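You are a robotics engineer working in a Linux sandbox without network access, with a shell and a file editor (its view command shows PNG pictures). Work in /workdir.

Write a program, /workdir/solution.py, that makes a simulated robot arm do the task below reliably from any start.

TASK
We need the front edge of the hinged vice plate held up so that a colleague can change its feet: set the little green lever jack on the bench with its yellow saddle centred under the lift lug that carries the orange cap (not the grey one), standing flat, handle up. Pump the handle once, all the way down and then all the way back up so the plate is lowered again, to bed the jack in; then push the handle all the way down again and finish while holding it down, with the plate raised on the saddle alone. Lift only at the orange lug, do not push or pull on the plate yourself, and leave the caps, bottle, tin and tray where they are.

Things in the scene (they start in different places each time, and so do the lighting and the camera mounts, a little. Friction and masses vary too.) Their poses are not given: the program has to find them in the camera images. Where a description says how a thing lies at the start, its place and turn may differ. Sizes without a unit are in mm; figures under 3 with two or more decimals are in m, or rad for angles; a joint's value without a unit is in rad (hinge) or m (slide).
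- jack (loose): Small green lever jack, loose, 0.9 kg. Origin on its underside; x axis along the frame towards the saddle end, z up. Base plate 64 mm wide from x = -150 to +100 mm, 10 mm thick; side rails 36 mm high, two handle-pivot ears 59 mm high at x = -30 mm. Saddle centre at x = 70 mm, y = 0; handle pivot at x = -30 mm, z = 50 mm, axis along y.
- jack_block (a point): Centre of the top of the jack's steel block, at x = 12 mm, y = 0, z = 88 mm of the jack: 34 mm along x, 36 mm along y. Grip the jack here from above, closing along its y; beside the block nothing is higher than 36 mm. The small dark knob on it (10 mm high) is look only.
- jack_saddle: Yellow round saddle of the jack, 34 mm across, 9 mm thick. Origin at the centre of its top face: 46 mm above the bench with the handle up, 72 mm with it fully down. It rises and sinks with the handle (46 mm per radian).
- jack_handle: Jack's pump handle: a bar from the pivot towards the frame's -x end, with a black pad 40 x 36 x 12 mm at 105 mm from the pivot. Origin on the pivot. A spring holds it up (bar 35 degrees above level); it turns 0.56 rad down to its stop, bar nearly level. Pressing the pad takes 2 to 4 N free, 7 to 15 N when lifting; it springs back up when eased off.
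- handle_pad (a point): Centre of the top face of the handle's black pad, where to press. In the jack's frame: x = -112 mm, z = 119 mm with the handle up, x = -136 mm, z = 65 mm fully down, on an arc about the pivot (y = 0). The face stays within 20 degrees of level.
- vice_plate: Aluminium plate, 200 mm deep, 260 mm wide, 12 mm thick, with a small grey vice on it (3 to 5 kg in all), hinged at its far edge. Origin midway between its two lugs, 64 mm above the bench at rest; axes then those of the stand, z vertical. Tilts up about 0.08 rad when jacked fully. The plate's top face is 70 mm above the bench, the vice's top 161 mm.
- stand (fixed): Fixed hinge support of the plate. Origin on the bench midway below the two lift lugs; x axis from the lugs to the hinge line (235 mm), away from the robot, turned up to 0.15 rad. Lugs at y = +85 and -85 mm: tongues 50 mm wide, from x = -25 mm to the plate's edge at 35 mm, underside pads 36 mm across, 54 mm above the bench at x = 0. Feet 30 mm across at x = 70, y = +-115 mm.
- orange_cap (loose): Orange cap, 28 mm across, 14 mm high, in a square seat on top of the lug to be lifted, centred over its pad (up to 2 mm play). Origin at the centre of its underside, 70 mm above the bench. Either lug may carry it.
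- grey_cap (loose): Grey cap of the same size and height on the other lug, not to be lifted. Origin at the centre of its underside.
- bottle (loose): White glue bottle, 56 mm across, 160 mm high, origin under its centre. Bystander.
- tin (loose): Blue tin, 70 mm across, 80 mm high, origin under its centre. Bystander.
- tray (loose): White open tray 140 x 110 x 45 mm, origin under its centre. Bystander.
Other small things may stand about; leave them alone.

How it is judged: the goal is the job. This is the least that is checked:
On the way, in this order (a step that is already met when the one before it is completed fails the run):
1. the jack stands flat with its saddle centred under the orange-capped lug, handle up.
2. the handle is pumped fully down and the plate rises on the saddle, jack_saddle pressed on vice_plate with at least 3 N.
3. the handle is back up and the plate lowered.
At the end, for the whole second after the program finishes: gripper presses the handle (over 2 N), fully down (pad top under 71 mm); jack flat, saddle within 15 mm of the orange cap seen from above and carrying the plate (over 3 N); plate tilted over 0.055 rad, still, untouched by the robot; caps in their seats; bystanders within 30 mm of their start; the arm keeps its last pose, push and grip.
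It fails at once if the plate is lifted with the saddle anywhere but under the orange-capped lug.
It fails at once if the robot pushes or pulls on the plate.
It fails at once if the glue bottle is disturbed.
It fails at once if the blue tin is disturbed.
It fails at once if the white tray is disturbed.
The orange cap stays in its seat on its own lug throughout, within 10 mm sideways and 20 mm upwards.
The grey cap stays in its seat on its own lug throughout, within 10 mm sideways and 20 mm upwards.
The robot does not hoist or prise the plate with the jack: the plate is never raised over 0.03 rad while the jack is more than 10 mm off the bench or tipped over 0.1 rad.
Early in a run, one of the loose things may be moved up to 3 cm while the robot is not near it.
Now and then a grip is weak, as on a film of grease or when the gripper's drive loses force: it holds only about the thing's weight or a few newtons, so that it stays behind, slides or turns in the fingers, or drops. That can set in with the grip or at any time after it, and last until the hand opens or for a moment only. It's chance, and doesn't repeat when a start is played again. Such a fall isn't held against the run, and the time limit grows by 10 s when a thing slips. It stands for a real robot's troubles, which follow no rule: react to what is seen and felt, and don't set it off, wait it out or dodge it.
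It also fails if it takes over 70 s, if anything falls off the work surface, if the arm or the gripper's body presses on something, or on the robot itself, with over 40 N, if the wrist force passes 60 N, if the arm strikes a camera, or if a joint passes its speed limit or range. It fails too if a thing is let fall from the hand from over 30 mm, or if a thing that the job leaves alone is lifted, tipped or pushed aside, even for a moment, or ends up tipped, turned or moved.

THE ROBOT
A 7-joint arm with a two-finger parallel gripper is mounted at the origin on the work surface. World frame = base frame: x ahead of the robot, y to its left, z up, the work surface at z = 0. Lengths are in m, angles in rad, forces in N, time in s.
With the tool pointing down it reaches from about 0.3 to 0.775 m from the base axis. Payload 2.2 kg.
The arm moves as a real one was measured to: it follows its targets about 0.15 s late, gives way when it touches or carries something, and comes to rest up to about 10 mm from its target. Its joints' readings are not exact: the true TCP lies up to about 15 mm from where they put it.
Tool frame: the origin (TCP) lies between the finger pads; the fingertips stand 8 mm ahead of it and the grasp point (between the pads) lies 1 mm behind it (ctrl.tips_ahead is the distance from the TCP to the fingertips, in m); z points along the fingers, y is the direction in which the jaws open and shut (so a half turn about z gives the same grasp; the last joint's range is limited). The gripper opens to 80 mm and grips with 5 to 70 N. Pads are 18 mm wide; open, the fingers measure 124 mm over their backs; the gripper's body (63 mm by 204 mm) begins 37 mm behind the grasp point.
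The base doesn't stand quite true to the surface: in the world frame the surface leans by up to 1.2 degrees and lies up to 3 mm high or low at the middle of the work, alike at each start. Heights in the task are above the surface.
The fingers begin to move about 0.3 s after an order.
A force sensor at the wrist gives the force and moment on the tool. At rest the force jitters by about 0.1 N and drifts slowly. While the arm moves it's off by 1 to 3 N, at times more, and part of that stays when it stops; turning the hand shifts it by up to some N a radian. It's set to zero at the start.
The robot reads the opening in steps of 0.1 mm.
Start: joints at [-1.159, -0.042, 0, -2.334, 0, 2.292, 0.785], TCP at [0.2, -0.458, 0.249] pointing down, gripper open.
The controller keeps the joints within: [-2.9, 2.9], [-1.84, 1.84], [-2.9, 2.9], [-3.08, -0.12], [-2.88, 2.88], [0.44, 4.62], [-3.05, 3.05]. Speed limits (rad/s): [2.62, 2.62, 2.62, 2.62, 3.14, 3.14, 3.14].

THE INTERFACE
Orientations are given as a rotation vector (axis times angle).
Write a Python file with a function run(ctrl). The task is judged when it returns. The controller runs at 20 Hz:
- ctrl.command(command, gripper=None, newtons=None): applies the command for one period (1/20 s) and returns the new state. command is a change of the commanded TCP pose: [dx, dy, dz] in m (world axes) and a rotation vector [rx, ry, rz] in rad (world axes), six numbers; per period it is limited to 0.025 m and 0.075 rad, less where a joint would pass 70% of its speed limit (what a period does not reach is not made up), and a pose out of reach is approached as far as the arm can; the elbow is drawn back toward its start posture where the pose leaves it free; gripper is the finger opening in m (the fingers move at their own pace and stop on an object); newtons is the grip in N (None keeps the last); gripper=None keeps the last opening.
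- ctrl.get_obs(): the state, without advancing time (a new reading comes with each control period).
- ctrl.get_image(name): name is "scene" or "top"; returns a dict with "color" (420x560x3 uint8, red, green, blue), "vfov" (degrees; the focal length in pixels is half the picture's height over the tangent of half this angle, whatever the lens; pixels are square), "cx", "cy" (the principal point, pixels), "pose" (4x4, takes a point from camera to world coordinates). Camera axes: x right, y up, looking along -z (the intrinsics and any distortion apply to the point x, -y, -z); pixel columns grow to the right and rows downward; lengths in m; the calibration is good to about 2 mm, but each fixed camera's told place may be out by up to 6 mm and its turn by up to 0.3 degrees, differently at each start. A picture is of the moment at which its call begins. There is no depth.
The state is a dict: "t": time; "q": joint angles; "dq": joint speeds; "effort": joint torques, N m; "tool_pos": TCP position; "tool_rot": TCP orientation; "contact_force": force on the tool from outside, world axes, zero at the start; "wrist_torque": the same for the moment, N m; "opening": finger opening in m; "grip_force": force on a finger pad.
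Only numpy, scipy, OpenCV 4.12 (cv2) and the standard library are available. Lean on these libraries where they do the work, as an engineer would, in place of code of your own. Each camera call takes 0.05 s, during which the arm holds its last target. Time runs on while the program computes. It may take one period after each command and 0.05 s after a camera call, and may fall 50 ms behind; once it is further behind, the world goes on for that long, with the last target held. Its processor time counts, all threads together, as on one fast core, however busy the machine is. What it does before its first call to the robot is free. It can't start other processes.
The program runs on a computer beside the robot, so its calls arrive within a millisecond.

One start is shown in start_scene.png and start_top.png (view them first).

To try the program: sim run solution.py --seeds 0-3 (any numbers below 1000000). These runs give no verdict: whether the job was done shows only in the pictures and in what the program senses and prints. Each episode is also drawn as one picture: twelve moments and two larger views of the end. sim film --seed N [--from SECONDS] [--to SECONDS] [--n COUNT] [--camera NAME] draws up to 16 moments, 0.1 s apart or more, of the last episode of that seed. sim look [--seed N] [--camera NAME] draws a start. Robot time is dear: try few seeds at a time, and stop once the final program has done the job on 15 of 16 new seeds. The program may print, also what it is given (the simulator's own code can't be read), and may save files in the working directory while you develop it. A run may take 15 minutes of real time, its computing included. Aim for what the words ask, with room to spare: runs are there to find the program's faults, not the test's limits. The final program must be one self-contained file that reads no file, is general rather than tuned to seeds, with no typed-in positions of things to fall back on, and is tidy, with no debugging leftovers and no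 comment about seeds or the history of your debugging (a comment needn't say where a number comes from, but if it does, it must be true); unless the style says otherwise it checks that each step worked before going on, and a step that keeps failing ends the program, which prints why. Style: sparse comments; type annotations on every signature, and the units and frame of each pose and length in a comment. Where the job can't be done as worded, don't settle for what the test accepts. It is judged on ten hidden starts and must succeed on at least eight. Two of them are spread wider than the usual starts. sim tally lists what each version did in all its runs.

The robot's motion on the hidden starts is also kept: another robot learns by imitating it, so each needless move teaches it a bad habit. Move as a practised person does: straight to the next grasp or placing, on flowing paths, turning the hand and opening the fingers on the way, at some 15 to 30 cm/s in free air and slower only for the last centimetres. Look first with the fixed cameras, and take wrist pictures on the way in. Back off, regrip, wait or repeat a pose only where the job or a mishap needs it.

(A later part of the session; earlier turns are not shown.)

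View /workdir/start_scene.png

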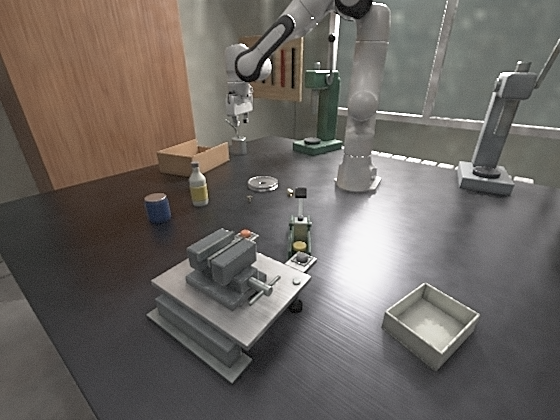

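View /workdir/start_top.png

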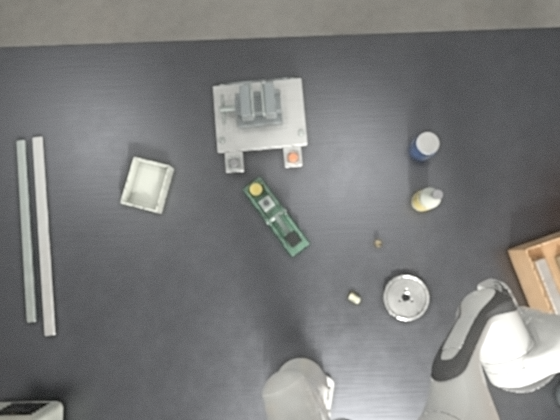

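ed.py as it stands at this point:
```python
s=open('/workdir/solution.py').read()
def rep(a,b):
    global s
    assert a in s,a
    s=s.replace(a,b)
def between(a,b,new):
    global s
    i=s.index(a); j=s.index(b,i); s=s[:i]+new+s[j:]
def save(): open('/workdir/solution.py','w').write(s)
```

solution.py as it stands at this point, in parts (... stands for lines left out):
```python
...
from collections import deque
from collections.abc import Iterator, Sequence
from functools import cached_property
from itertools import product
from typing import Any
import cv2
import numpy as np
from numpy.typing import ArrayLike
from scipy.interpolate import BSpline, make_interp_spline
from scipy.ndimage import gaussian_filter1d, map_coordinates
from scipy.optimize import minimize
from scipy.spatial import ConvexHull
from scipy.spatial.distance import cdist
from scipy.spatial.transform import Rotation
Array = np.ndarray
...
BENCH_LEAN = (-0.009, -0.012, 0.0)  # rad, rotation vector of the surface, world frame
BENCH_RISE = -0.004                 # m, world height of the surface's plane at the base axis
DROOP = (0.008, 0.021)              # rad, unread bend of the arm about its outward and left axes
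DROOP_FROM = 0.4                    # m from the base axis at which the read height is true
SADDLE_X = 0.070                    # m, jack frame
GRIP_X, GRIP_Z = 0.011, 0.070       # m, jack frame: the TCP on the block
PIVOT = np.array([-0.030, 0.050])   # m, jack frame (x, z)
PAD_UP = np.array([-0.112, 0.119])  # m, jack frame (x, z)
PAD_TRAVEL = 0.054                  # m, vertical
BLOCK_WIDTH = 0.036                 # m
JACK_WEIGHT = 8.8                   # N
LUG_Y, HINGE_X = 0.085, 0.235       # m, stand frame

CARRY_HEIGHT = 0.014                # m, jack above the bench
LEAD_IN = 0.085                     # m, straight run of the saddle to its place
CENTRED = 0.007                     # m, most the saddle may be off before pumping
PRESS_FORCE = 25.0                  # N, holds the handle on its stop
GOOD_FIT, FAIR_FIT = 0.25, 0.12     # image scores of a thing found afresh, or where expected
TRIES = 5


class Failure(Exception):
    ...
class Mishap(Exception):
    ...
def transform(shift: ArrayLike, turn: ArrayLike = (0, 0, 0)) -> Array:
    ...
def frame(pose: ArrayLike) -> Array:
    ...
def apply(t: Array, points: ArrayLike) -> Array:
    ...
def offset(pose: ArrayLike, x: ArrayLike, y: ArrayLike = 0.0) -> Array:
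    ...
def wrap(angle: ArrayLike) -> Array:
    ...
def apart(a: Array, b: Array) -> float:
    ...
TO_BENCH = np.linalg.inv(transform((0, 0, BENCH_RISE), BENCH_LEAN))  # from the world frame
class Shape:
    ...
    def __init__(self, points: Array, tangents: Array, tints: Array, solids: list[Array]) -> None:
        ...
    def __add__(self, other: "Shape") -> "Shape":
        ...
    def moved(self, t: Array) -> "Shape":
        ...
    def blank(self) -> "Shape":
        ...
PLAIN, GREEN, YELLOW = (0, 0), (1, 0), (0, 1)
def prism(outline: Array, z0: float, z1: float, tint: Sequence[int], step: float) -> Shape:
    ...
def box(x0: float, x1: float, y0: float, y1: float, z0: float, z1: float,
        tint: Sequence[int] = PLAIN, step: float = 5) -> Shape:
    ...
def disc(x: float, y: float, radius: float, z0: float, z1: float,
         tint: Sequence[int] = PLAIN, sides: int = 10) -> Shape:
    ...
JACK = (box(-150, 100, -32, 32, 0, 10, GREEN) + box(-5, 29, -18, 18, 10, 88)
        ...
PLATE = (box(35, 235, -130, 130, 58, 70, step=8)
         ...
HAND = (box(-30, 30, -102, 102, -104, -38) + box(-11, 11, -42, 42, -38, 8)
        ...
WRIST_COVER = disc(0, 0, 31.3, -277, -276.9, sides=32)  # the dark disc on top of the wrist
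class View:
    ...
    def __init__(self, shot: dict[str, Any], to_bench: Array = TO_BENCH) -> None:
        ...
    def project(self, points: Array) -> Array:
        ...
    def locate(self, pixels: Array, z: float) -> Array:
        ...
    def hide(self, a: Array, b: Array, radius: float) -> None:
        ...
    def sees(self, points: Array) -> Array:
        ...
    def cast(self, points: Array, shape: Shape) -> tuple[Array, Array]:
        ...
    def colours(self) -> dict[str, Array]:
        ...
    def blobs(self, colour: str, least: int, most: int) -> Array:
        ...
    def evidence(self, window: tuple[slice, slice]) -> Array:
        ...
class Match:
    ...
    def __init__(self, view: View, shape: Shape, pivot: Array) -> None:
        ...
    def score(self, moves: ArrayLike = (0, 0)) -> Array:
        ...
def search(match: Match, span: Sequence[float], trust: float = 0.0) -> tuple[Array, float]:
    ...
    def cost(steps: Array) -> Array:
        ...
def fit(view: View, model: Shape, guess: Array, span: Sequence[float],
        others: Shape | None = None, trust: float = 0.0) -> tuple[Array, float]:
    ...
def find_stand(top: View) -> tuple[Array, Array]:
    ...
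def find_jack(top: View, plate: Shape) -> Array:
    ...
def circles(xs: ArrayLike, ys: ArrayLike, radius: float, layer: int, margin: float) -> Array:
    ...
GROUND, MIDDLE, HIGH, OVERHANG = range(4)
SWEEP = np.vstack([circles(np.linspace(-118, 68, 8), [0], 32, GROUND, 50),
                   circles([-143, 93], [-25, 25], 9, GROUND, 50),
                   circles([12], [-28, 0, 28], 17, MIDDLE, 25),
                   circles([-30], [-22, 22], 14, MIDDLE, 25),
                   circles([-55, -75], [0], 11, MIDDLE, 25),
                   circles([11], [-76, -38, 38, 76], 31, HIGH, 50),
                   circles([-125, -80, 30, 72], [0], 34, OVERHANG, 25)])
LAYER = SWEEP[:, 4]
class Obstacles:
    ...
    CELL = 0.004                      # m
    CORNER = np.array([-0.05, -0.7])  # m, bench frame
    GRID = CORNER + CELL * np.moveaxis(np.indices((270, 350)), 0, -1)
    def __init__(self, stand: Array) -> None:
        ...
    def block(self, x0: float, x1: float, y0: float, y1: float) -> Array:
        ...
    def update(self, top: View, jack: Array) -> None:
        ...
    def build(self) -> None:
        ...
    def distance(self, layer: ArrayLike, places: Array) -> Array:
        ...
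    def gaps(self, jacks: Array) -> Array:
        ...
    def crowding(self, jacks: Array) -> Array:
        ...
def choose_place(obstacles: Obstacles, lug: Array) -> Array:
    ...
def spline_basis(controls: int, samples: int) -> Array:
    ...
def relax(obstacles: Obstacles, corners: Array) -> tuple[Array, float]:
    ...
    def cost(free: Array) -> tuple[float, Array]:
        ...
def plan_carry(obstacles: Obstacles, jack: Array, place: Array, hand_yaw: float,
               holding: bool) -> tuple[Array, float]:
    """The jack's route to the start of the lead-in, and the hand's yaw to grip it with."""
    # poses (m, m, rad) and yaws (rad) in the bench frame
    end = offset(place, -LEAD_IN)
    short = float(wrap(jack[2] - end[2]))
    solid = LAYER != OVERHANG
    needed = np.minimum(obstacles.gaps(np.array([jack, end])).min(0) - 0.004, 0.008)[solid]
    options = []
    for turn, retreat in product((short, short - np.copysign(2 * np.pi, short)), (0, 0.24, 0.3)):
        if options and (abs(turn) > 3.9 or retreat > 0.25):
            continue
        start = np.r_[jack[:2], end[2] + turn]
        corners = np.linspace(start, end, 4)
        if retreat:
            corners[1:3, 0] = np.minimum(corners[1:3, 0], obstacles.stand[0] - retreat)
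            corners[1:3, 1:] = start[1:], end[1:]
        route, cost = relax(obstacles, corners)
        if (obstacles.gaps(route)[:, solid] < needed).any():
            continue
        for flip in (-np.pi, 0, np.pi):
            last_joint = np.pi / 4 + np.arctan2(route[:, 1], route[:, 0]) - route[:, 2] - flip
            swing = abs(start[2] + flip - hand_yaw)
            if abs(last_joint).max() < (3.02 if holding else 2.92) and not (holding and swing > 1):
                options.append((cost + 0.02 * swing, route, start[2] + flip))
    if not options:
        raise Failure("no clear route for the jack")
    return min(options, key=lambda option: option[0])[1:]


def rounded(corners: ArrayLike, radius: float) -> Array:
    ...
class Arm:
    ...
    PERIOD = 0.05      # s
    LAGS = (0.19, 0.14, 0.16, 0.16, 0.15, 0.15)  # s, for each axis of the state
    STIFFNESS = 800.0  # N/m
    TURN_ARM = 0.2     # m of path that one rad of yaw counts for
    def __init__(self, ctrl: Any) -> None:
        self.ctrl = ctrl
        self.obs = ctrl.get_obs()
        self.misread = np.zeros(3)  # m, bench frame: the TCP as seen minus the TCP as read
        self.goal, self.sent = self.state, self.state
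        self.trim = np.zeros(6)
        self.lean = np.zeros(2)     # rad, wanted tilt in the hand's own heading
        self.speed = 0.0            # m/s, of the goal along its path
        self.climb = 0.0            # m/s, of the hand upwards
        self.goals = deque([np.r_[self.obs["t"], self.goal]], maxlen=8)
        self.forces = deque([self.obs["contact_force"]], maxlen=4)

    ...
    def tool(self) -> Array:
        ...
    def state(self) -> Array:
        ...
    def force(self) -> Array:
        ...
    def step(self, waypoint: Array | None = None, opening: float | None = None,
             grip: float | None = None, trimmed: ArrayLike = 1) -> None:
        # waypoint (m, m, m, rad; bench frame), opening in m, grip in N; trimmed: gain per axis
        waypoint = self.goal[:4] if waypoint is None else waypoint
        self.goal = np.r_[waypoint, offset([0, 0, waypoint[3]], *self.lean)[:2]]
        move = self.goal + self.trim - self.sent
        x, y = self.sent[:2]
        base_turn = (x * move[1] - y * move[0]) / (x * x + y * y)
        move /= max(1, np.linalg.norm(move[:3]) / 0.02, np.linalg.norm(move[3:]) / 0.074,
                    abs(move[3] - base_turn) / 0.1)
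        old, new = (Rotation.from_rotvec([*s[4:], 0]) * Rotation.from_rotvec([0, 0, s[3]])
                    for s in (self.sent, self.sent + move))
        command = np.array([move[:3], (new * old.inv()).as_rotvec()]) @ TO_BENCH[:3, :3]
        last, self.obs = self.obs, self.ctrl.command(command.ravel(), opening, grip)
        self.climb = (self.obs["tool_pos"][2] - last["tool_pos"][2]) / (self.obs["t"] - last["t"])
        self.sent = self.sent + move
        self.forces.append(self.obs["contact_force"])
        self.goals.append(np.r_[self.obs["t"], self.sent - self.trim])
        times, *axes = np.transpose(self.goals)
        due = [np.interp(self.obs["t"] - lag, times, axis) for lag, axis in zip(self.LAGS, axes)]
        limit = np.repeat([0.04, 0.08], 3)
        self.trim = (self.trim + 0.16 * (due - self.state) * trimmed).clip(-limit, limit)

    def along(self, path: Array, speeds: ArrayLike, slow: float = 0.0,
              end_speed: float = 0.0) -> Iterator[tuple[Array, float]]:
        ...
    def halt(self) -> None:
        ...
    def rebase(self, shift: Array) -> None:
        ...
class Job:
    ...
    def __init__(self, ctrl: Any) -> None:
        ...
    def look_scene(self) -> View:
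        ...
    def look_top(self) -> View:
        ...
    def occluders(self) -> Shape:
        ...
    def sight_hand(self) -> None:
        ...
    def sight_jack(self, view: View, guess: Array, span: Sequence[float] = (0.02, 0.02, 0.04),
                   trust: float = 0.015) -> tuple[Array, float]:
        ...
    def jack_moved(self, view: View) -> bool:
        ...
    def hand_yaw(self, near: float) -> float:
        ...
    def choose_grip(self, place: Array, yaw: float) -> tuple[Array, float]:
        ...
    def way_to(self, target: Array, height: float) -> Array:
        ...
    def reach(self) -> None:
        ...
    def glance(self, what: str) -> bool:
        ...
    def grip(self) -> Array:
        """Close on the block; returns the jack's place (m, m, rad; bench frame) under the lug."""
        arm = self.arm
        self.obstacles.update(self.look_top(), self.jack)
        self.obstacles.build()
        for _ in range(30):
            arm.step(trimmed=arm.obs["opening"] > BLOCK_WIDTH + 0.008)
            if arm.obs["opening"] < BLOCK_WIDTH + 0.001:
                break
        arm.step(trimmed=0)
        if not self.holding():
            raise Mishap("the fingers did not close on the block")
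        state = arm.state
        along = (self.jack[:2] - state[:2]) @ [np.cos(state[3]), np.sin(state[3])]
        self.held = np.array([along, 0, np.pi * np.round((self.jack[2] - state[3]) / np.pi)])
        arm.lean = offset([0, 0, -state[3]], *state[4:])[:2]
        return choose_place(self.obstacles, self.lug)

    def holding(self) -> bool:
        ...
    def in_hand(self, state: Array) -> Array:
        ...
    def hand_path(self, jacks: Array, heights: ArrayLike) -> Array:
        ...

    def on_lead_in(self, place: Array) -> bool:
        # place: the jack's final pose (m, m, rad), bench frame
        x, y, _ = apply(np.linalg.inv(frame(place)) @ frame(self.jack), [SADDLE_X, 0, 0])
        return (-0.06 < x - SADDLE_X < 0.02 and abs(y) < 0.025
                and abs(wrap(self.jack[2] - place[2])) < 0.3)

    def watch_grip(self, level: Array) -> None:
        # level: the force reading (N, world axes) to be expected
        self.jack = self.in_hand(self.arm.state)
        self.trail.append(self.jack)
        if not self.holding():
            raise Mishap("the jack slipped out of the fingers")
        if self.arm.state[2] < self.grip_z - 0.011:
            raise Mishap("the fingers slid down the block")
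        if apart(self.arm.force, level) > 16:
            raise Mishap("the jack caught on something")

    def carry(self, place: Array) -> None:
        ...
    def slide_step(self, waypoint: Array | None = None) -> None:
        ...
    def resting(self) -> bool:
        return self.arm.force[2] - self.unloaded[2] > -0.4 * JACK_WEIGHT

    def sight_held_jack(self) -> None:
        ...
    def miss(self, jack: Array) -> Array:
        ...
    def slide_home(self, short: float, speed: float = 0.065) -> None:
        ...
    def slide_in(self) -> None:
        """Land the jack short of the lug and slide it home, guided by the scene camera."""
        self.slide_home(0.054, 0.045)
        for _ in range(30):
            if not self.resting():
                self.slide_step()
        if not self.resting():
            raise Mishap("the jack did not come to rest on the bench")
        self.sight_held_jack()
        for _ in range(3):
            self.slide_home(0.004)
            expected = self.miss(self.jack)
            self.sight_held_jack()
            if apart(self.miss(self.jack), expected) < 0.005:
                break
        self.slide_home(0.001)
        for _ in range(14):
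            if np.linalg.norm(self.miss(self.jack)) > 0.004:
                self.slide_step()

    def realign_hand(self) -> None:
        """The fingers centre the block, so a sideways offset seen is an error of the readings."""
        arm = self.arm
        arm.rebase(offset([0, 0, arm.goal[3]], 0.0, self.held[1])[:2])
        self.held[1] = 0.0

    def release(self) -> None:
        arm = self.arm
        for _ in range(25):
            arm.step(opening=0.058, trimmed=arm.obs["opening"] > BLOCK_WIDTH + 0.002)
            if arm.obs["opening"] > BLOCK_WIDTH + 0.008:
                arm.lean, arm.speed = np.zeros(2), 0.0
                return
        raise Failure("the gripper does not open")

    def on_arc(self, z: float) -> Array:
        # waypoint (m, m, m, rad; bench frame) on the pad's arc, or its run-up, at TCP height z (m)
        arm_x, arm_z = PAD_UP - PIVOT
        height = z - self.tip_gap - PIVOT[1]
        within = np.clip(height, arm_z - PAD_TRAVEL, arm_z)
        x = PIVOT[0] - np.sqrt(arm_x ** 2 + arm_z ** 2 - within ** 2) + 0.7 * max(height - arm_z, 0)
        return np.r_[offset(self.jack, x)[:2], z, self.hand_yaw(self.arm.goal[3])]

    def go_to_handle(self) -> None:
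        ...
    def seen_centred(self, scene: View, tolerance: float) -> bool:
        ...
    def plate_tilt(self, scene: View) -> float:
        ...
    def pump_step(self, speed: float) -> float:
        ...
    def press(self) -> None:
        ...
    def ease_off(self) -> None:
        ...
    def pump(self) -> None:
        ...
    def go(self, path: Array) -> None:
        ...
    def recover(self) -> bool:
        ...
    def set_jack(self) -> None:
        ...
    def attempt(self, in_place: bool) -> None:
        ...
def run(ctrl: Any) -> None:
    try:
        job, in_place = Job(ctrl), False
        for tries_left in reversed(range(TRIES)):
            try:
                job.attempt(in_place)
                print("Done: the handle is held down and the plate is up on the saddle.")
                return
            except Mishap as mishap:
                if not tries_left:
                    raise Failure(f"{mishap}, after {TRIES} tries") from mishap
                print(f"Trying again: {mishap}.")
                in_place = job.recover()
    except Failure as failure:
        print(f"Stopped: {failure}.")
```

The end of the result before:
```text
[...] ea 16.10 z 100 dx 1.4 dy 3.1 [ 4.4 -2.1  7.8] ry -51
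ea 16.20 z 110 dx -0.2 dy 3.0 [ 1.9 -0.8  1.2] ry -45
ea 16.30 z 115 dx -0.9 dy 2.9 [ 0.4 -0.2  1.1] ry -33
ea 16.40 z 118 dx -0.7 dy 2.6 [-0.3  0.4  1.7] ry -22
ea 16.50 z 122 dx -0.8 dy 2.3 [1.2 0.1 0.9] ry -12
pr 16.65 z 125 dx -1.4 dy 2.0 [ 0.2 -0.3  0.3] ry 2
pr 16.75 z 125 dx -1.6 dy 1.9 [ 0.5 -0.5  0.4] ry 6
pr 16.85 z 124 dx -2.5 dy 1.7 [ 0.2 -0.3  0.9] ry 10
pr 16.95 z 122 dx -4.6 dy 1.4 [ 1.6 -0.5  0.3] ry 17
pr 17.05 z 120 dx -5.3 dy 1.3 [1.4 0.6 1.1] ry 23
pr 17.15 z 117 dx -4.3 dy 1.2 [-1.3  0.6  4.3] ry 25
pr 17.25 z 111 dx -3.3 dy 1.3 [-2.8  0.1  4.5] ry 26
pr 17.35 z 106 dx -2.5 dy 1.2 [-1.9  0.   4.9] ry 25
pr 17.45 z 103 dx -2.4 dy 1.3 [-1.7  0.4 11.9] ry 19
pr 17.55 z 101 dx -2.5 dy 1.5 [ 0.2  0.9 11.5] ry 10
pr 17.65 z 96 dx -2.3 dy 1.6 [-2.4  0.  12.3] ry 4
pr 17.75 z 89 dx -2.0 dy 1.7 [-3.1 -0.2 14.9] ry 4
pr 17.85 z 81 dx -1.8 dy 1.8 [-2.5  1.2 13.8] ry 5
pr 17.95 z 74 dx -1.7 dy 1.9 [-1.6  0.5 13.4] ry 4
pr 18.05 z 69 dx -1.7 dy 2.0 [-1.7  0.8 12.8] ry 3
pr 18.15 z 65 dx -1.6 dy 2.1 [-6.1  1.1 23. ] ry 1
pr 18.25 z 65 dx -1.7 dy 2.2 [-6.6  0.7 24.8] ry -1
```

```bash
cd /workdir; mv data/r*.pkl old; python3 - <<'E'
from ed import *
rep("        arm.lean = offset([0, 0, -state[3]], *state[4:])[:2]\n","        self.grip_z, arm.pitch = state[2], offset([0, 0, -state[3]], *state[4:])[1]\n")
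rep("self.lean = np.zeros(2)     # rad, wanted tilt in the hand's own heading","self.pitch = 0.0            # rad, wanted tilt about the axis across the hand's heading")
rep("*self.lean)","0.0, self.pitch)")
rep('''        return self.arm.force[2] - self.unloaded[2] > -0.4 * JACK_WEIGHT
''','''        """Whether the bench bears the jack, low enough for the saddle to pass under the lug."""
        return (self.arm.force[2] - self.unloaded[2] > -0.4 * JACK_WEIGHT
                and self.arm.state[2] < self.grip_z + 0.004)
''')
rep("did not come to rest on the bench","did not come to rest flat on the bench")
rep("self.slide_home(0.054, 0.045)\n        for _ in range(30)","self.slide_home(0.057, 0.045)\n        for _ in range(20)")
rep("LEAD_IN = 0.085","LEAD_IN = 0.090")
between("        x, y, _ = apply(np.linalg.inv(frame(place))","    def watch_grip",'''        x, y, _ = offset([0, 0, -place[2]], *self.miss(self.jack))
        return -0.02 < x < 0.11 and abs(y) < 0.025 and abs(wrap(self.jack[2] - place[2])) < 0.3

''')
between("    def release(","    def on_arc(",'''    def release(self) -> None:
        arm = self.arm
        opening = float(np.clip(arm.obs["opening"] + 0.012, 0.058, 0.08))  # m
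        for _ in range(30):
            free = arm.obs["grip_force"] < 3 and arm.obs["opening"] > BLOCK_WIDTH + 0.002
            if free and arm.obs["opening"] > opening - 0.014:
                arm.pitch = arm.speed = 0.0
                return
            arm.step(opening=opening, trimmed=free)
        raise Failure("the gripper does not open")

''')
rep('raise Failure("no clear route for the jack")','raise (Mishap if holding else Failure)("there is no clear route for the jack")')
rep('''                print("Done: the handle is held down and the plate is up on the saddle.")
''','''                print(f"Done: {job.summary()}.")
''')
rep('''

def run(''','''
    def summary(self) -> str:
        push = self.arm.force[2] - self.unloaded[2]
        miss = np.linalg.norm(self.miss(self.jack))
        return (f"handle held down with {push:.0f} N, saddle {miss * 1e3:.0f} mm off centre, "
                f"plate tilted about {self.plate_tilt(self.look_scene()):.2f} rad")


def run(''')
save()
E
awk 'length>100{print FILENAME": "FNR}' solution.py; python3 -m pyflakes solution.py 2>&1 | head; sed -n '1,50p;440,2000p' solution.py
```

```text
"""Set the lever jack under the orange lug, pump it once, then hold the plate up.

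Units are m, rad, N and s unless a comment says mm. Everything is in the bench frame (the
world frame levelled on the work surface) unless a comment names another. A "pose" is
(x, y, yaw) on the bench, a "waypoint" is (x, y, z, yaw) of the TCP pointing down, and a
"transform" is a 4x4 matrix.
"""
from collections import deque
from collections.abc import Iterator, Sequence
from functools import cached_property
from itertools import product
from typing import Any

import cv2
import numpy as np
from numpy.typing import ArrayLike
from scipy.interpolate import BSpline, make_interp_spline
from scipy.ndimage import gaussian_filter1d, map_coordinates
from scipy.optimize import minimize
from scipy.spatial import ConvexHull
from scipy.spatial.distance import cdist
from scipy.spatial.transform import Rotation

Array = np.ndarray
cv2.setNumThreads(1)

BENCH_LEAN = (-0.009, -0.012, 0.0)  # rad, rotation vector of the surface, world frame
BENCH_RISE = -0.004                 # m, world height of the surface's plane at the base axis
DROOP = (0.008, 0.021)              # rad, unread bend of the arm about its outward and left axes
DROOP_FROM = 0.4                    # m from the base axis at which the read height is true

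SADDLE_X = 0.070                    # m, jack frame
GRIP_X, GRIP_Z = 0.011, 0.070       # m, jack frame: the TCP on the block
PIVOT = np.array([-0.030, 0.050])   # m, jack frame (x, z)
PAD_UP = np.array([-0.112, 0.119])  # m, jack frame (x, z)
PAD_TRAVEL = 0.054                  # m, vertical
BLOCK_WIDTH = 0.036                 # m
JACK_WEIGHT = 8.8                   # N
LUG_Y, HINGE_X = 0.085, 0.235       # m, stand frame

CARRY_HEIGHT = 0.014                # m, jack above the bench
LEAD_IN = 0.090                     # m, straight run of the saddle to its place
CENTRED = 0.007                     # m, most the saddle may be off before pumping
PRESS_FORCE = 25.0                  # N, holds the handle on its stop
GOOD_FIT, FAIR_FIT = 0.25, 0.12     # image scores of a thing found afresh, or where expected
TRIES = 5


class Failure(Exception):
    """The job cannot go on."""

    def distance(self, layer: ArrayLike, places: Array) -> Array:
        # m from places (x, y, ...; m, bench frame) to the nearest obstacle of the layer
        i, j = np.moveaxis((places[..., :2] - self.CORNER) / self.CELL, -1, 0)
        return map_coordinates(self.maps, np.broadcast_arrays(layer, i, j), order=1, mode="nearest")

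    def gaps(self, jacks: Array) -> Array:
        # m of room for each circle of SWEEP at jack poses (m, m, rad; bench frame)
        centres = offset(jacks[..., None, :], SWEEP[:, 0], SWEEP[:, 1])
        return self.distance(LAYER, centres) - SWEEP[:, 2]

    def crowding(self, jacks: Array) -> Array:
        # penalty for each circle of SWEEP at jack poses (m, m, rad; bench frame)
        short = (1 - self.gaps(jacks) / SWEEP[:, 3]).clip(0)
        return short * short * np.where(LAYER == OVERHANG, 0.1, 3 * short)


def choose_place(obstacles: Obstacles, lug: Array) -> Array:
    # jack pose (m, m, rad; bench frame) under the lug: square to the plate unless crowded
    skews = np.linspace(-1.1, 1.1, 45)
    places = offset(lug + np.outer(skews, [0, 0, 1]), -SADDLE_X)
    entering = obstacles.crowding(offset(places[:, None], np.linspace(-LEAD_IN, 0, 5)))
    pumping = obstacles.crowding(offset(places[:, None], np.linspace(-0.15, 0, 5)))
    cost = (entering[..., LAYER != OVERHANG].sum((1, 2)) + pumping[..., LAYER == HIGH].sum((1, 2))
            + 2 * skews ** 2)
    return places[cost.argmin()]


def spline_basis(controls: int, samples: int) -> Array:
    degree = min(3, controls - 1)
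    knots = np.r_[[0] * degree, np.linspace(0, 1, controls - degree + 1), [1] * degree]
    return BSpline.design_matrix(np.linspace(0, 1, samples), knots, degree).toarray()


def relax(obstacles: Obstacles, corners: Array) -> tuple[Array, float]:
    """Pull a rough route taut and clear of obstacles; returns the route and its cost."""
    # corners and route: jack poses (m, m, rad), bench frame
    controls, samples, metric = 9, 36, np.array([1, 1, 0.1])
    basis = spline_basis(controls, samples)
    first, second = np.diff(basis, 1, 0), np.diff(basis, 2, 0)
    elastic = samples * first.T @ first + 0.004 * samples ** 3 * second.T @ second
    points = make_interp_spline(np.linspace(0, 1, len(corners)), corners * metric, k=1)(
        np.linspace(0, 1, controls))
    points[-2] = offset(corners[-1], -0.008) * metric
    nudges = np.vstack([np.zeros(3), 1e-5 * np.eye(3)])[:, None]

    def cost(free: Array) -> tuple[float, Array]:
        points[1:-2] = free.reshape(-1, 3) / 20
        jacks = (basis @ points + nudges) / metric
        reach = np.hypot(jacks[..., 0], jacks[..., 1])
        penalty = (obstacles.crowding(jacks).sum(2)
                   + ((reach - reach.clip(0.34, 0.74)) / 0.02) ** 2) / samples
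        slope = basis.T @ (penalty[1:] - penalty[0]).T / 1e-5 + 2 * elastic @ points
        return penalty[0].sum() + (points * (elastic @ points)).sum(), slope[1:-2].ravel() / 20

    best = minimize(cost, points[1:-2].ravel() * 20, jac=True, method="L-BFGS-B",
                    options={"maxfun": 60, "ftol": 2e-5})
    total, _ = cost(best.x)
    return spline_basis(controls, 120) @ points / metric, total


def plan_carry(obstacles: Obstacles, jack: Array, place: Array, hand_yaw: float,
               holding: bool) -> tuple[Array, float]:
    """The jack's route to the start of the lead-in, and the hand's yaw to grip it with."""
    # poses (m, m, rad) and yaws (rad) in the bench frame
    end = offset(place, -LEAD_IN)
    short = float(wrap(jack[2] - end[2]))
    solid = LAYER != OVERHANG
    needed = np.minimum(obstacles.gaps(np.array([jack, end])).min(0) - 0.004, 0.008)[solid]
    options = []
    for turn, retreat in product((short, short - np.copysign(2 * np.pi, short)), (0, 0.24, 0.3)):
        if options and (abs(turn) > 3.9 or retreat > 0.25):
            continue
        start = np.r_[jack[:2], end[2] + turn]
        corners = np.linspace(start, end, 4)
        if retreat:
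            corners[1:3, 0] = np.minimum(corners[1:3, 0], obstacles.stand[0] - retreat)
            corners[1:3, 1:] = start[1:], end[1:]
        route, cost = relax(obstacles, corners)
        if (obstacles.gaps(route)[:, solid] < needed).any():
            continue
        for flip in (-np.pi, 0, np.pi):
            last_joint = np.pi / 4 + np.arctan2(route[:, 1], route[:, 0]) - route[:, 2] - flip
            swing = abs(start[2] + flip - hand_yaw)
            if abs(last_joint).max() < (3.02 if holding else 2.92) and not (holding and swing > 1):
                options.append((cost + 0.02 * swing, route, start[2] + flip))
    if not options:
        raise (Mishap if holding else Failure)("there is no clear route for the jack")
    return min(options, key=lambda option: option[0])[1:]


def rounded(corners: ArrayLike, radius: float) -> Array:
    # waypoints (m, m, m, rad; bench frame) of a polyline with its corners cut by radius (m)
    corners = np.asarray(corners, float)
    path = [corners[:1]]
    for before, corner, after in zip(corners, corners[1:], corners[2:]):
        ends = [corner + leg * radius / max(2 * radius, np.linalg.norm(leg[:3]))
                for leg in (before - corner, after - corner)]
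        path.append(spline_basis(3, 20) @ [ends[0], corner, ends[1]])
    return np.vstack([*path, corners[-1:]])


# ---------------------------------------------------------------- the arm

class Arm:
    """Tracks waypoints, trimming out the arm's friction and sag.

    A state is a waypoint followed by the hand's tilt about the bench's x and y axes (rad).
    """

    PERIOD = 0.05      # s
    LAGS = (0.19, 0.14, 0.16, 0.16, 0.15, 0.15)  # s, for each axis of the state
    STIFFNESS = 800.0  # N/m
    TURN_ARM = 0.2     # m of path that one rad of yaw counts for

    def __init__(self, ctrl: Any) -> None:
        self.ctrl = ctrl
        self.obs = ctrl.get_obs()
        self.misread = np.zeros(3)  # m, bench frame: the TCP as seen minus the TCP as read
        self.goal, self.sent = self.state, self.state
        self.trim = np.zeros(6)
        self.pitch = 0.0            # rad, wanted tilt about the axis across the hand's heading
        self.speed = 0.0            # m/s, of the goal along its path
        self.climb = 0.0            # m/s, of the hand upwards
        self.goals = deque([np.r_[self.obs["t"], self.goal]], maxlen=8)
        self.forces = deque([self.obs["contact_force"]], maxlen=4)

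    @property
    def tool(self) -> Array:
        # transform (m) from the tool frame to the bench frame
        x, y, z = self.obs["tool_pos"]
        bend = Rotation.from_rotvec((0, 0, np.arctan2(y, x))).apply((*DROOP, 0))
        bent = transform((x, y, z - DROOP[1] * (np.hypot(x, y) - DROOP_FROM)), bend)
        turned = transform((0, 0, 0), self.obs["tool_rot"])
        return transform(self.misread) @ TO_BENCH @ bent @ turned

    @property
    def state(self) -> Array:
        tool, q = self.tool, self.obs["q"]
        rough = q[0] + q[2] - q[6] + np.pi / 4
        yaw = rough + wrap(np.arctan2(tool[1, 0], tool[0, 0]) - rough)
        return np.r_[tool[:3, 3], yaw, tool[1, 2], -tool[0, 2]]

    @property
    def force(self) -> Array:
        # N on the tool, world axes, smoothed
        return np.mean(self.forces, 0)

    def step(self, waypoint: Array | None = None, opening: float | None = None,
             grip: float | None = None, trimmed: ArrayLike = 1) -> None:
        # waypoint (m, m, m, rad; bench frame), opening in m, grip in N; trimmed: gain per axis
        waypoint = self.goal[:4] if waypoint is None else waypoint
        self.goal = np.r_[waypoint, offset([0, 0, waypoint[3]], 0.0, self.pitch)[:2]]
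        move = self.goal + self.trim - self.sent
        x, y = self.sent[:2]
        base_turn = (x * move[1] - y * move[0]) / (x * x + y * y)
        move /= max(1, np.linalg.norm(move[:3]) / 0.02, np.linalg.norm(move[3:]) / 0.074,
                    abs(move[3] - base_turn) / 0.1)
        old, new = (Rotation.from_rotvec([*s[4:], 0]) * Rotation.from_rotvec([0, 0, s[3]])
                    for s in (self.sent, self.sent + move))
        command = np.array([move[:3], (new * old.inv()).as_rotvec()]) @ TO_BENCH[:3, :3]
        last, self.obs = self.obs, self.ctrl.command(command.ravel(), opening, grip)
        self.climb = (self.obs["tool_pos"][2] - last["tool_pos"][2]) / (self.obs["t"] - last["t"])
        self.sent = self.sent + move
        self.forces.append(self.obs["contact_force"])
        self.goals.append(np.r_[self.obs["t"], self.sent - self.trim])
        times, *axes = np.transpose(self.goals)
        due = [np.interp(self.obs["t"] - lag, times, axis) for lag, axis in zip(self.LAGS, axes)]
        limit = np.repeat([0.04, 0.08], 3)
        self.trim = (self.trim + 0.16 * (due - self.state) * trimmed).clip(-limit, limit)

    def along(self, path: Array, speeds: ArrayLike, slow: float = 0.0,
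              end_speed: float = 0.0) -> Iterator[tuple[Array, float]]:
        """Yield one waypoint a period, with the length left, keeping acceleration gentle."""
        # path: waypoints (m, m, m, rad; bench frame); speeds in m/s; the last `slow` m go slowly
        steps = np.linalg.norm(np.diff(path, axis=0) * [1, 1, 1, self.TURN_ARM], axis=1)
        marks = np.r_[0, np.cumsum(steps + 1e-9)]
        grid = np.linspace(0, marks[-1], 300)
        limits = np.interp(grid, marks, np.broadcast_to(speeds, marks.shape))
        smooth = gaussian_filter1d([np.gradient(np.interp(grid, marks, axis), grid)
                                    for axis in path.T[:3]], 4)
        bend = np.linalg.norm(np.gradient(smooth, grid, axis=1), axis=0)  # 1/m
        limits = np.minimum(limits, np.sqrt(1.0 / bend.clip(1, 400)))
        limits[grid > marks[-1] - slow] = 0.07
        limits[-1] = end_speed
        done = 0.0
        while done < marks[-1]:
            ahead = grid >= done
            braking = 2 * 0.5 * (grid[ahead] - done - self.speed * self.PERIOD / 2).clip(0)
            allowed = np.sqrt(limits[ahead] ** 2 + braking).min()
            self.speed = max(min(allowed, self.speed + 0.7 * self.PERIOD), 0.015)
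            done = min(done + self.speed * self.PERIOD, marks[-1])
            yield np.array([np.interp(done, marks, axis) for axis in path.T]), marks[-1] - done
        self.speed = end_speed

    def halt(self) -> None:
        """Take where the hand is as its goal, without changing the command."""
        self.goal, self.speed = self.state, 0.0
        self.trim = self.sent - self.goal
        self.goals.clear()

    def rebase(self, shift: Array) -> None:
        # shift: (x, y) in m, bench frame, by which the hand is found to be off; it does not move
        self.misread[:2] += shift
        for state in (self.goal, self.sent, *(past[1:] for past in self.goals)):
            state[:2] += shift


# ---------------------------------------------------------------- the job

class Job:
    """The steps of the task and what is known of the scene."""

    def __init__(self, ctrl: Any) -> None:
        self.ctrl, self.arm = ctrl, Arm(ctrl)
        top = View(ctrl.get_image("top"))
        scene = ctrl.get_image("scene")
        self.stand, self.lug = find_stand(top)  # poses (m, m, rad), bench frame
        plate = PLATE.moved(frame(self.stand))
        self.plate = plate.blank()
        self.jack = find_jack(top, self.plate)  # pose (m, m, rad), bench frame
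        # Shift the scene camera until it agrees with the top one.
        self.scene_to_bench = TO_BENCH
        both, pivot = plate + JACK.moved(frame(self.jack)), self.stand[:2]
        for span in ((0.036, 0.036, 0, 0), (0.004, 0.004, 0, 0.004)):
            move, _ = search(Match(View(scene, self.scene_to_bench), both, pivot), span)
            seen = transform([*(pivot + move[:2]), move[3]], [0, 0, move[2]])
            self.scene_to_bench = transform([*pivot, 0]) @ np.linalg.inv(seen) @ self.scene_to_bench
        self.obstacles = Obstacles(self.stand)
        self.obstacles.update(top, self.jack)
        self.trail: list[Array] = []    # poses (m, m, rad; bench frame) the held jack passed
        self.held = np.zeros(3)         # the jack's pose (m, m, rad) in the hand's heading frame
        self.grip_z = GRIP_Z            # m, jack frame: height of the present grip
        self.unloaded = self.arm.force  # N, the sensor's reading with nothing touched
        self.tip_gap = ctrl.tips_ahead + 0.003  # m, TCP above the pad's centre when touching

    def look_scene(self) -> View:
        return View(self.ctrl.get_image("scene"), self.scene_to_bench)

    def look_top(self) -> View:
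        """A top picture in which the arm's rough outline is disregarded."""
        view, q, tool = View(self.ctrl.get_image("top")), self.arm.obs["q"], self.arm.tool
        out, left, up = frame([0, 0, q[0]])[:3, :3].T
< truncated lines 294-422 >
...lf) -> bool:
        return abs(self.arm.obs["opening"] - BLOCK_WIDTH) < 0.004

    def in_hand(self, state: Array) -> Array:
        # pose (m, m, rad) of the held jack for a state or waypoint of the hand; bench frame
        return offset(state[[0, 1, 3]], *self.held[:2]) + [0, 0, self.held[2]]

    def hand_path(self, jacks: Array, heights: ArrayLike) -> Array:
        # waypoints that take the held jack through poses (m, m, rad; bench frame) at heights (m)
        hands = offset(jacks - [0, 0, self.held[2]], *-self.held[:2])
        hands[:, 2] += 2 * np.pi * np.round((self.arm.goal[3] - hands[0, 2]) / (2 * np.pi))
        return np.insert(hands, 2, self.grip_z + heights, axis=1)

    def on_lead_in(self, place: Array) -> bool:
        # place: the jack's final pose (m, m, rad), bench frame
        x, y, _ = offset([0, 0, -place[2]], *self.miss(self.jack))
        return -0.02 < x < 0.11 and abs(y) < 0.025 and abs(wrap(self.jack[2] - place[2])) < 0.3

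    def watch_grip(self, level: Array) -> None:
        # level: the force reading (N, world axes) to be expected
        self.jack = self.in_hand(self.arm.state)
        self.trail.append(self.jack)
        if not self.holding():
            raise Mishap("the jack slipped out of the fingers")
        if self.arm.state[2] < self.grip_z - 0.011:
            raise Mishap("the fingers slid down the block")
        if apart(self.arm.force, level) > 16:
            raise Mishap("the jack caught on something")

    def carry(self, place: Array) -> None:
        """Carry the jack just above the bench, so that a slip leaves it standing."""
        # place: the jack's final pose (m, m, rad), bench frame
        arm = self.arm
        route, _ = plan_carry(self.obstacles, self.in_hand(arm.goal), place, arm.goal[3], True)
        steps = np.linalg.norm(np.diff(route, axis=0) * [1, 1, arm.TURN_ARM], axis=1)
        gone = np.r_[0, np.cumsum(steps)]
        # The saddle must stay low wherever it is near the plate's underside.
        headroom = (self.obstacles.distance(OVERHANG, offset(route, SADDLE_X)) - 0.025) / 0.02
        share = np.minimum(headroom.clip(0.1, 1), (gone[-1] - gone) / 0.09 + 0.15)
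        heights = CARRY_HEIGHT * gaussian_filter1d(share, 2) * (1 - np.exp(-gone / 0.006))
        path = self.hand_path(route, heights)
        room = self.obstacles.gaps(route)[:, LAYER != OVERHANG].min(1)
        speeds = np.minimum(np.interp(room, [0.01, 0.03], [0.1, 0.25]), 0.05 + 8 * gone)
        level, aloft = self.unloaded - [0, 0, JACK_WEIGHT], 0
        for count, (waypoint, _) in enumerate(arm.along(path, speeds, end_speed=0.045)):
            if count < 4:
                arm.trim[2] += 0.32 * JACK_WEIGHT / arm.STIFFNESS
            arm.step(waypoint)
            self.watch_grip(level)
            aloft = aloft + 1 if arm.state[2] > self.grip_z + 0.009 else 0
            if aloft > 4:
                if arm.force[2] - level[2] > 0.55 * JACK_WEIGHT:
                    raise Mishap("the jack slid down in the fingers")
                level += 0.08 * (arm.force - level)
                self.unloaded = level + [0, 0, JACK_WEIGHT]

    def slide_step(self, waypoint: Array | None = None) -> None:
        """One period with the jack lowered gently onto the bench and pressed lightly on it."""
        # waypoint (m, m, m, rad), bench frame
        arm = self.arm
        push = arm.obs["contact_force"][2] - self.unloaded[2]
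        arm.trim[2] += 0.2 * np.clip(push - 2, -5, 3) / arm.STIFFNESS
        arm.step(waypoint, trimmed=[1, 1, 0, 1, 0.4, 0.4] if push < 0 else [1, 1, 0, 1, 0, 0])
        self.watch_grip(self.unloaded)

    def resting(self) -> bool:
        """Whether the bench bears the jack, low enough for the saddle to pass under the lug."""
        return (self.arm.force[2] - self.unloaded[2] > -0.4 * JACK_WEIGHT
                and self.arm.state[2] < self.grip_z + 0.004)

    def sight_held_jack(self) -> None:
        hand = self.arm.state[[0, 1, 3]]
        jack, score = self.sight_jack(self.look_scene(), self.jack)
        if score < FAIR_FIT:
            return  # glare: the jack is checked again once the hand is out of the way
        x, y, _ = offset([0, 0, -hand[2]], *(jack - hand)[:2])
        self.jack, self.held = jack, np.array([x, y, jack[2] - hand[2]])
        forward = -x * np.cos(self.held[2]) - GRIP_X  # m, of the fingers along the block
        if abs(y) > 0.016 or not -0.02 < forward < 0.015:
            raise Mishap("the jack is not where the hand should have it")

    def miss(self, jack: Array) -> Array:
        # (x, y) in m from the saddle to the lug's pad, for a jack pose (m, m, rad); bench frame
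        return (self.lug - offset(jack, SADDLE_X))[:2]

    def slide_home(self, short: float, speed: float = 0.065) -> None:
        # short: m before the lug's centre at which to break off; speed in m/s
        arm = self.arm
        path = arm.goal[:4] + np.outer(np.linspace(0, 1, 20),
                                       [*self.miss(self.in_hand(arm.goal)), 0, 0])
        to_go = np.linalg.norm(path - path[-1], axis=1)
        for waypoint, left in arm.along(path, (0.015 + 3 * to_go).clip(0, speed)):
            self.slide_step(waypoint)
            if left < short:
                return

    def slide_in(self) -> None:
        """Land the jack short of the lug and slide it home, guided by the scene camera."""
        self.slide_home(0.057, 0.045)
        for _ in range(20):
            if not self.resting():
                self.slide_step()
        if not self.resting():
            raise Mishap("the jack did not come to rest flat on the bench")
        self.sight_held_jack()
        for _ in range(3):
            self.slide_home(0.004)
            expected = self.miss(self.jack)
            self.sight_held_jack()
            if apart(self.miss(self.jack), expected) < 0.005:
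                break
        self.slide_home(0.001)
        for _ in range(14):
            if np.linalg.norm(self.miss(self.jack)) > 0.004:
                self.slide_step()

    def realign_hand(self) -> None:
        """The fingers centre the block, so a sideways offset seen is an error of the readings."""
        arm = self.arm
        arm.rebase(offset([0, 0, arm.goal[3]], 0.0, self.held[1])[:2])
        self.held[1] = 0.0

    def release(self) -> None:
        arm = self.arm
        opening = float(np.clip(arm.obs["opening"] + 0.012, 0.058, 0.08))  # m
        for _ in range(30):
            free = arm.obs["grip_force"] < 3 and arm.obs["opening"] > BLOCK_WIDTH + 0.002
            if free and arm.obs["opening"] > opening - 0.014:
                arm.pitch = arm.speed = 0.0
                return
            arm.step(opening=opening, trimmed=free)
        raise Failure("the gripper does not open")

    def on_arc(self, z: float) -> Array:
        # waypoint (m, m, m, rad; bench frame) on the pad's arc, or its run-up, at TCP height z (m)
        arm_x, arm_z = PAD_UP - PIVOT
        height = z - self.tip_gap - PIVOT[1]
        within = np.clip(height, arm_z - PAD_TRAVEL, arm_z)
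        x = PIVOT[0] - np.sqrt(arm_x ** 2 + arm_z ** 2 - within ** 2) + 0.7 * max(height - arm_z, 0)
        return np.r_[offset(self.jack, x)[:2], z, self.hand_yaw(self.arm.goal[3])]

    def go_to_handle(self) -> None:
        """Hop from the block to the pad, closing the fingers on the way."""
        arm = self.arm
        start, above = arm.goal[:4], self.on_arc(PAD_UP[1] + self.tip_gap + 0.03)
        lifted = [*(start if start[2] < above[2] else above)[:2], max(start[2], above[2]), above[3]]
        path = rounded([start, lifted, above, self.on_arc(above[2] - 0.012)], 0.045)
        for waypoint, _ in arm.along(path, 0.2, end_speed=0.04):
            arm.step(waypoint, 0.0 if waypoint[2] > GRIP_Z + 0.025 else None, 20)
        self.unloaded = arm.force

    def seen_centred(self, scene: View, tolerance: float) -> bool:
        """Whether the jack can be made out; it is a mishap if it stands off the lug's centre."""
        # tolerance in m, between the saddle and the lug's pad seen from above
        jack, score = self.sight_jack(scene, self.jack)
        if score < FAIR_FIT:
            return False
        self.jack, miss = jack, np.linalg.norm(self.miss(jack))
        if miss > tolerance:
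            raise Mishap(f"the saddle is {miss * 1e3:.0f} mm off the lug's centre")
        return True

    def plate_tilt(self, scene: View) -> float:
        # rad, about the hinge
        tilts = np.linspace(0, 0.1, 6)
        hinge = np.array([HINGE_X, 0, 0.064])  # m, stand frame
        shapes = [PLATE.moved(frame(self.stand) @ transform(hinge, (0, t, 0)) @ transform(-hinge))
                  for t in tilts]
        return float(tilts[np.argmax([Match(scene, s, self.stand).score() for s in shapes])])

    def pump_step(self, speed: float) -> float:
        """Move along the pad's arc for one period, yielding sideways; returns the push (N)."""
        # speed in m/s, upwards
        arm = self.arm
        load = arm.obs["contact_force"] - self.unloaded
        z = arm.goal[2] + speed * arm.PERIOD
        lead = min(speed, 1.3 * max(arm.climb, 0)) * arm.LAGS[2]  # m
        waypoint = self.on_arc(max(z, arm.state[2] + lead))
        waypoint[2] = z
        # Steering back to the pad's centre while touching it would drag the jack along.
        on_pad = load[2] > 2 and apart(arm.state, self.on_arc(arm.state[2])) < 0.008
        steer = 0.15 if on_pad else 1.0
        arm.trim[:2] += 0.16 * load[:2].clip(-5, 5) / arm.STIFFNESS
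        arm.step(waypoint, trimmed=[steer, steer, 0, 1, steer, steer])
        return float(arm.obs["contact_force"][2] - self.unloaded[2])

    def press(self) -> None:
        """Push the handle down to its stop and check that it carries the plate."""
        arm = self.arm
        bottom = PAD_UP[1] - PAD_TRAVEL  # m, the pad's height on the stop
        push, speed, pushes = 0.0, arm.speed, []
        for _ in range(120):
            before = arm.state[2]
            speed = min(speed + 0.02, 0.08 if push > 6 else 0.055, 0.005 * (PRESS_FORCE + 2 - push),
                        0.03 + 2.5 * max(before - bottom - self.tip_gap - 0.011, 0))
            push = self.pump_step(-speed)
            pushes.append((arm.state[2], push))
            if arm.state[2] < bottom + self.tip_gap - 0.02:
                raise Mishap("the fingers missed the handle's pad")
            if arm.force[2] - self.unloaded[2] > PRESS_FORCE - 2 and before - arm.state[2] < 3e-4:
                break
        else:
            raise Mishap("the handle did not reach its stop")
        if arm.state[2] > bottom + self.tip_gap + 0.015:
            raise Mishap("the handle stopped short")
        lifting = np.median([push for z, push in pushes if 0.003 < z - arm.state[2] < 0.025])  # N
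        if lifting < 6 and self.plate_tilt(self.look_scene()) < 0.055:
            raise Mishap("the handle went down without raising the plate")
        self.tip_gap = arm.state[2] - bottom

    def ease_off(self) -> None:
        """Let the handle spring all the way up, until the fingers just leave it."""
        arm = self.arm
        top, speed = PAD_UP[1] + self.tip_gap + 0.003, 0.0  # m, m/s
        for _ in range(60):
            if arm.state[2] > top:
                break
            speed = min(speed + 0.035, 0.1, 0.015 + 3 * (top - arm.state[2]))
            self.pump_step(speed)
        arm.speed = 0.0

    def pump(self) -> None:
        try:
            self.press()
            self.ease_off()
            scene = self.look_scene()
            if self.plate_tilt(scene) > 0.03:
                raise Failure("the plate did not come down with the handle released")
            self.seen_centred(scene, CENTRED + 0.003)
            self.press()
        except Mishap:
            self.ease_off()
            raise

    def go(self, path: Array) -> None:
        # path: waypoints (m, m, m, rad), bench frame
        for waypoint, _ in self.arm.along(path, 0.25):
            self.arm.step(waypoint)

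    def recover(self) -> bool:
        """Set the jack down, let go and find it again; returns whether it is in place after all."""
        arm = self.arm
        for _ in range(25):
            load = arm.obs["contact_force"] - self.unloaded
            if self.holding() and np.linalg.norm(load) > 3.5:
                arm.trim[:3] += 0.2 * load / arm.STIFFNESS
                arm.step(trimmed=0)
        if arm.obs["opening"] > 0.003:
            self.release()
        arm.halt()
        guesses = [self.jack]
        for pose in reversed(self.trail):
            if apart(pose, guesses[-1]) > 0.025 or abs(pose[2] - guesses[-1][2]) > 0.2:
                guesses.append(pose)
        if self.trail:
            guesses.insert(0, self.in_hand(arm.state))
        scene, self.trail = self.look_scene(), []
        self.jack, score = max((self.sight_jack(scene, guess, (0.024, 0.024, 0.16), 0.0)
                                for guess in guesses[:5]), key=lambda found: found[1])
        if score < GOOD_FIT:
            # Swing the arm out of the top camera's way.
            swing = -0.8 if arm.goal[1] > -0.1 else 0.9  # rad
            bearing = np.arctan2(arm.goal[1], arm.goal[0]) + swing
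            aside = np.r_[offset([0, 0, bearing], 0.42)[:2], 0.24, arm.goal[3] + swing]
            self.go(self.way_to(aside, 0.24))
            self.jack = find_jack(self.look_top(), self.plate)
        return bool(np.linalg.norm(self.miss(self.jack)) < CENTRED - 0.001)

    def set_jack(self) -> None:
        self.reach()
        place = self.grip()
        if not self.on_lead_in(place):
            self.carry(place)
        self.slide_in()
        self.realign_hand()
        self.release()
        self.jack, self.trail = self.in_hand(self.arm.state), []

    def attempt(self, in_place: bool) -> None:
        if not in_place:
            self.set_jack()
        self.go_to_handle()
        if not (in_place or self.seen_centred(self.look_scene(), CENTRED)):
            raise Mishap("the jack cannot be made out under the lug")
        self.pump()

    def summary(self) -> str:
        push = self.arm.force[2] - self.unloaded[2]
        miss = np.linalg.norm(self.miss(self.jack))
        return (f"handle held down with {push:.0f} N, saddle {miss * 1e3:.0f} mm off centre, "
                f"plate tilted about {self.plate_tilt(self.look_scene()):.2f} rad")


def run(ctrl: Any) -> None:
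    try:
        job, in_place = Job(ctrl), False
        for tries_left in reversed(range(TRIES)):
            try:
                job.attempt(in_place)
                print(f"Done: {job.summary()}.")
                return
            except Mishap as mishap:
                if not tries_left:
                    raise Failure(f"{mishap}, after {TRIES} tries") from mishap
                print(f"Trying again: {mishap}.")
                in_place = job.recover()
    except Failure as failure:
        print(f"Stopped: {failure}.")
```

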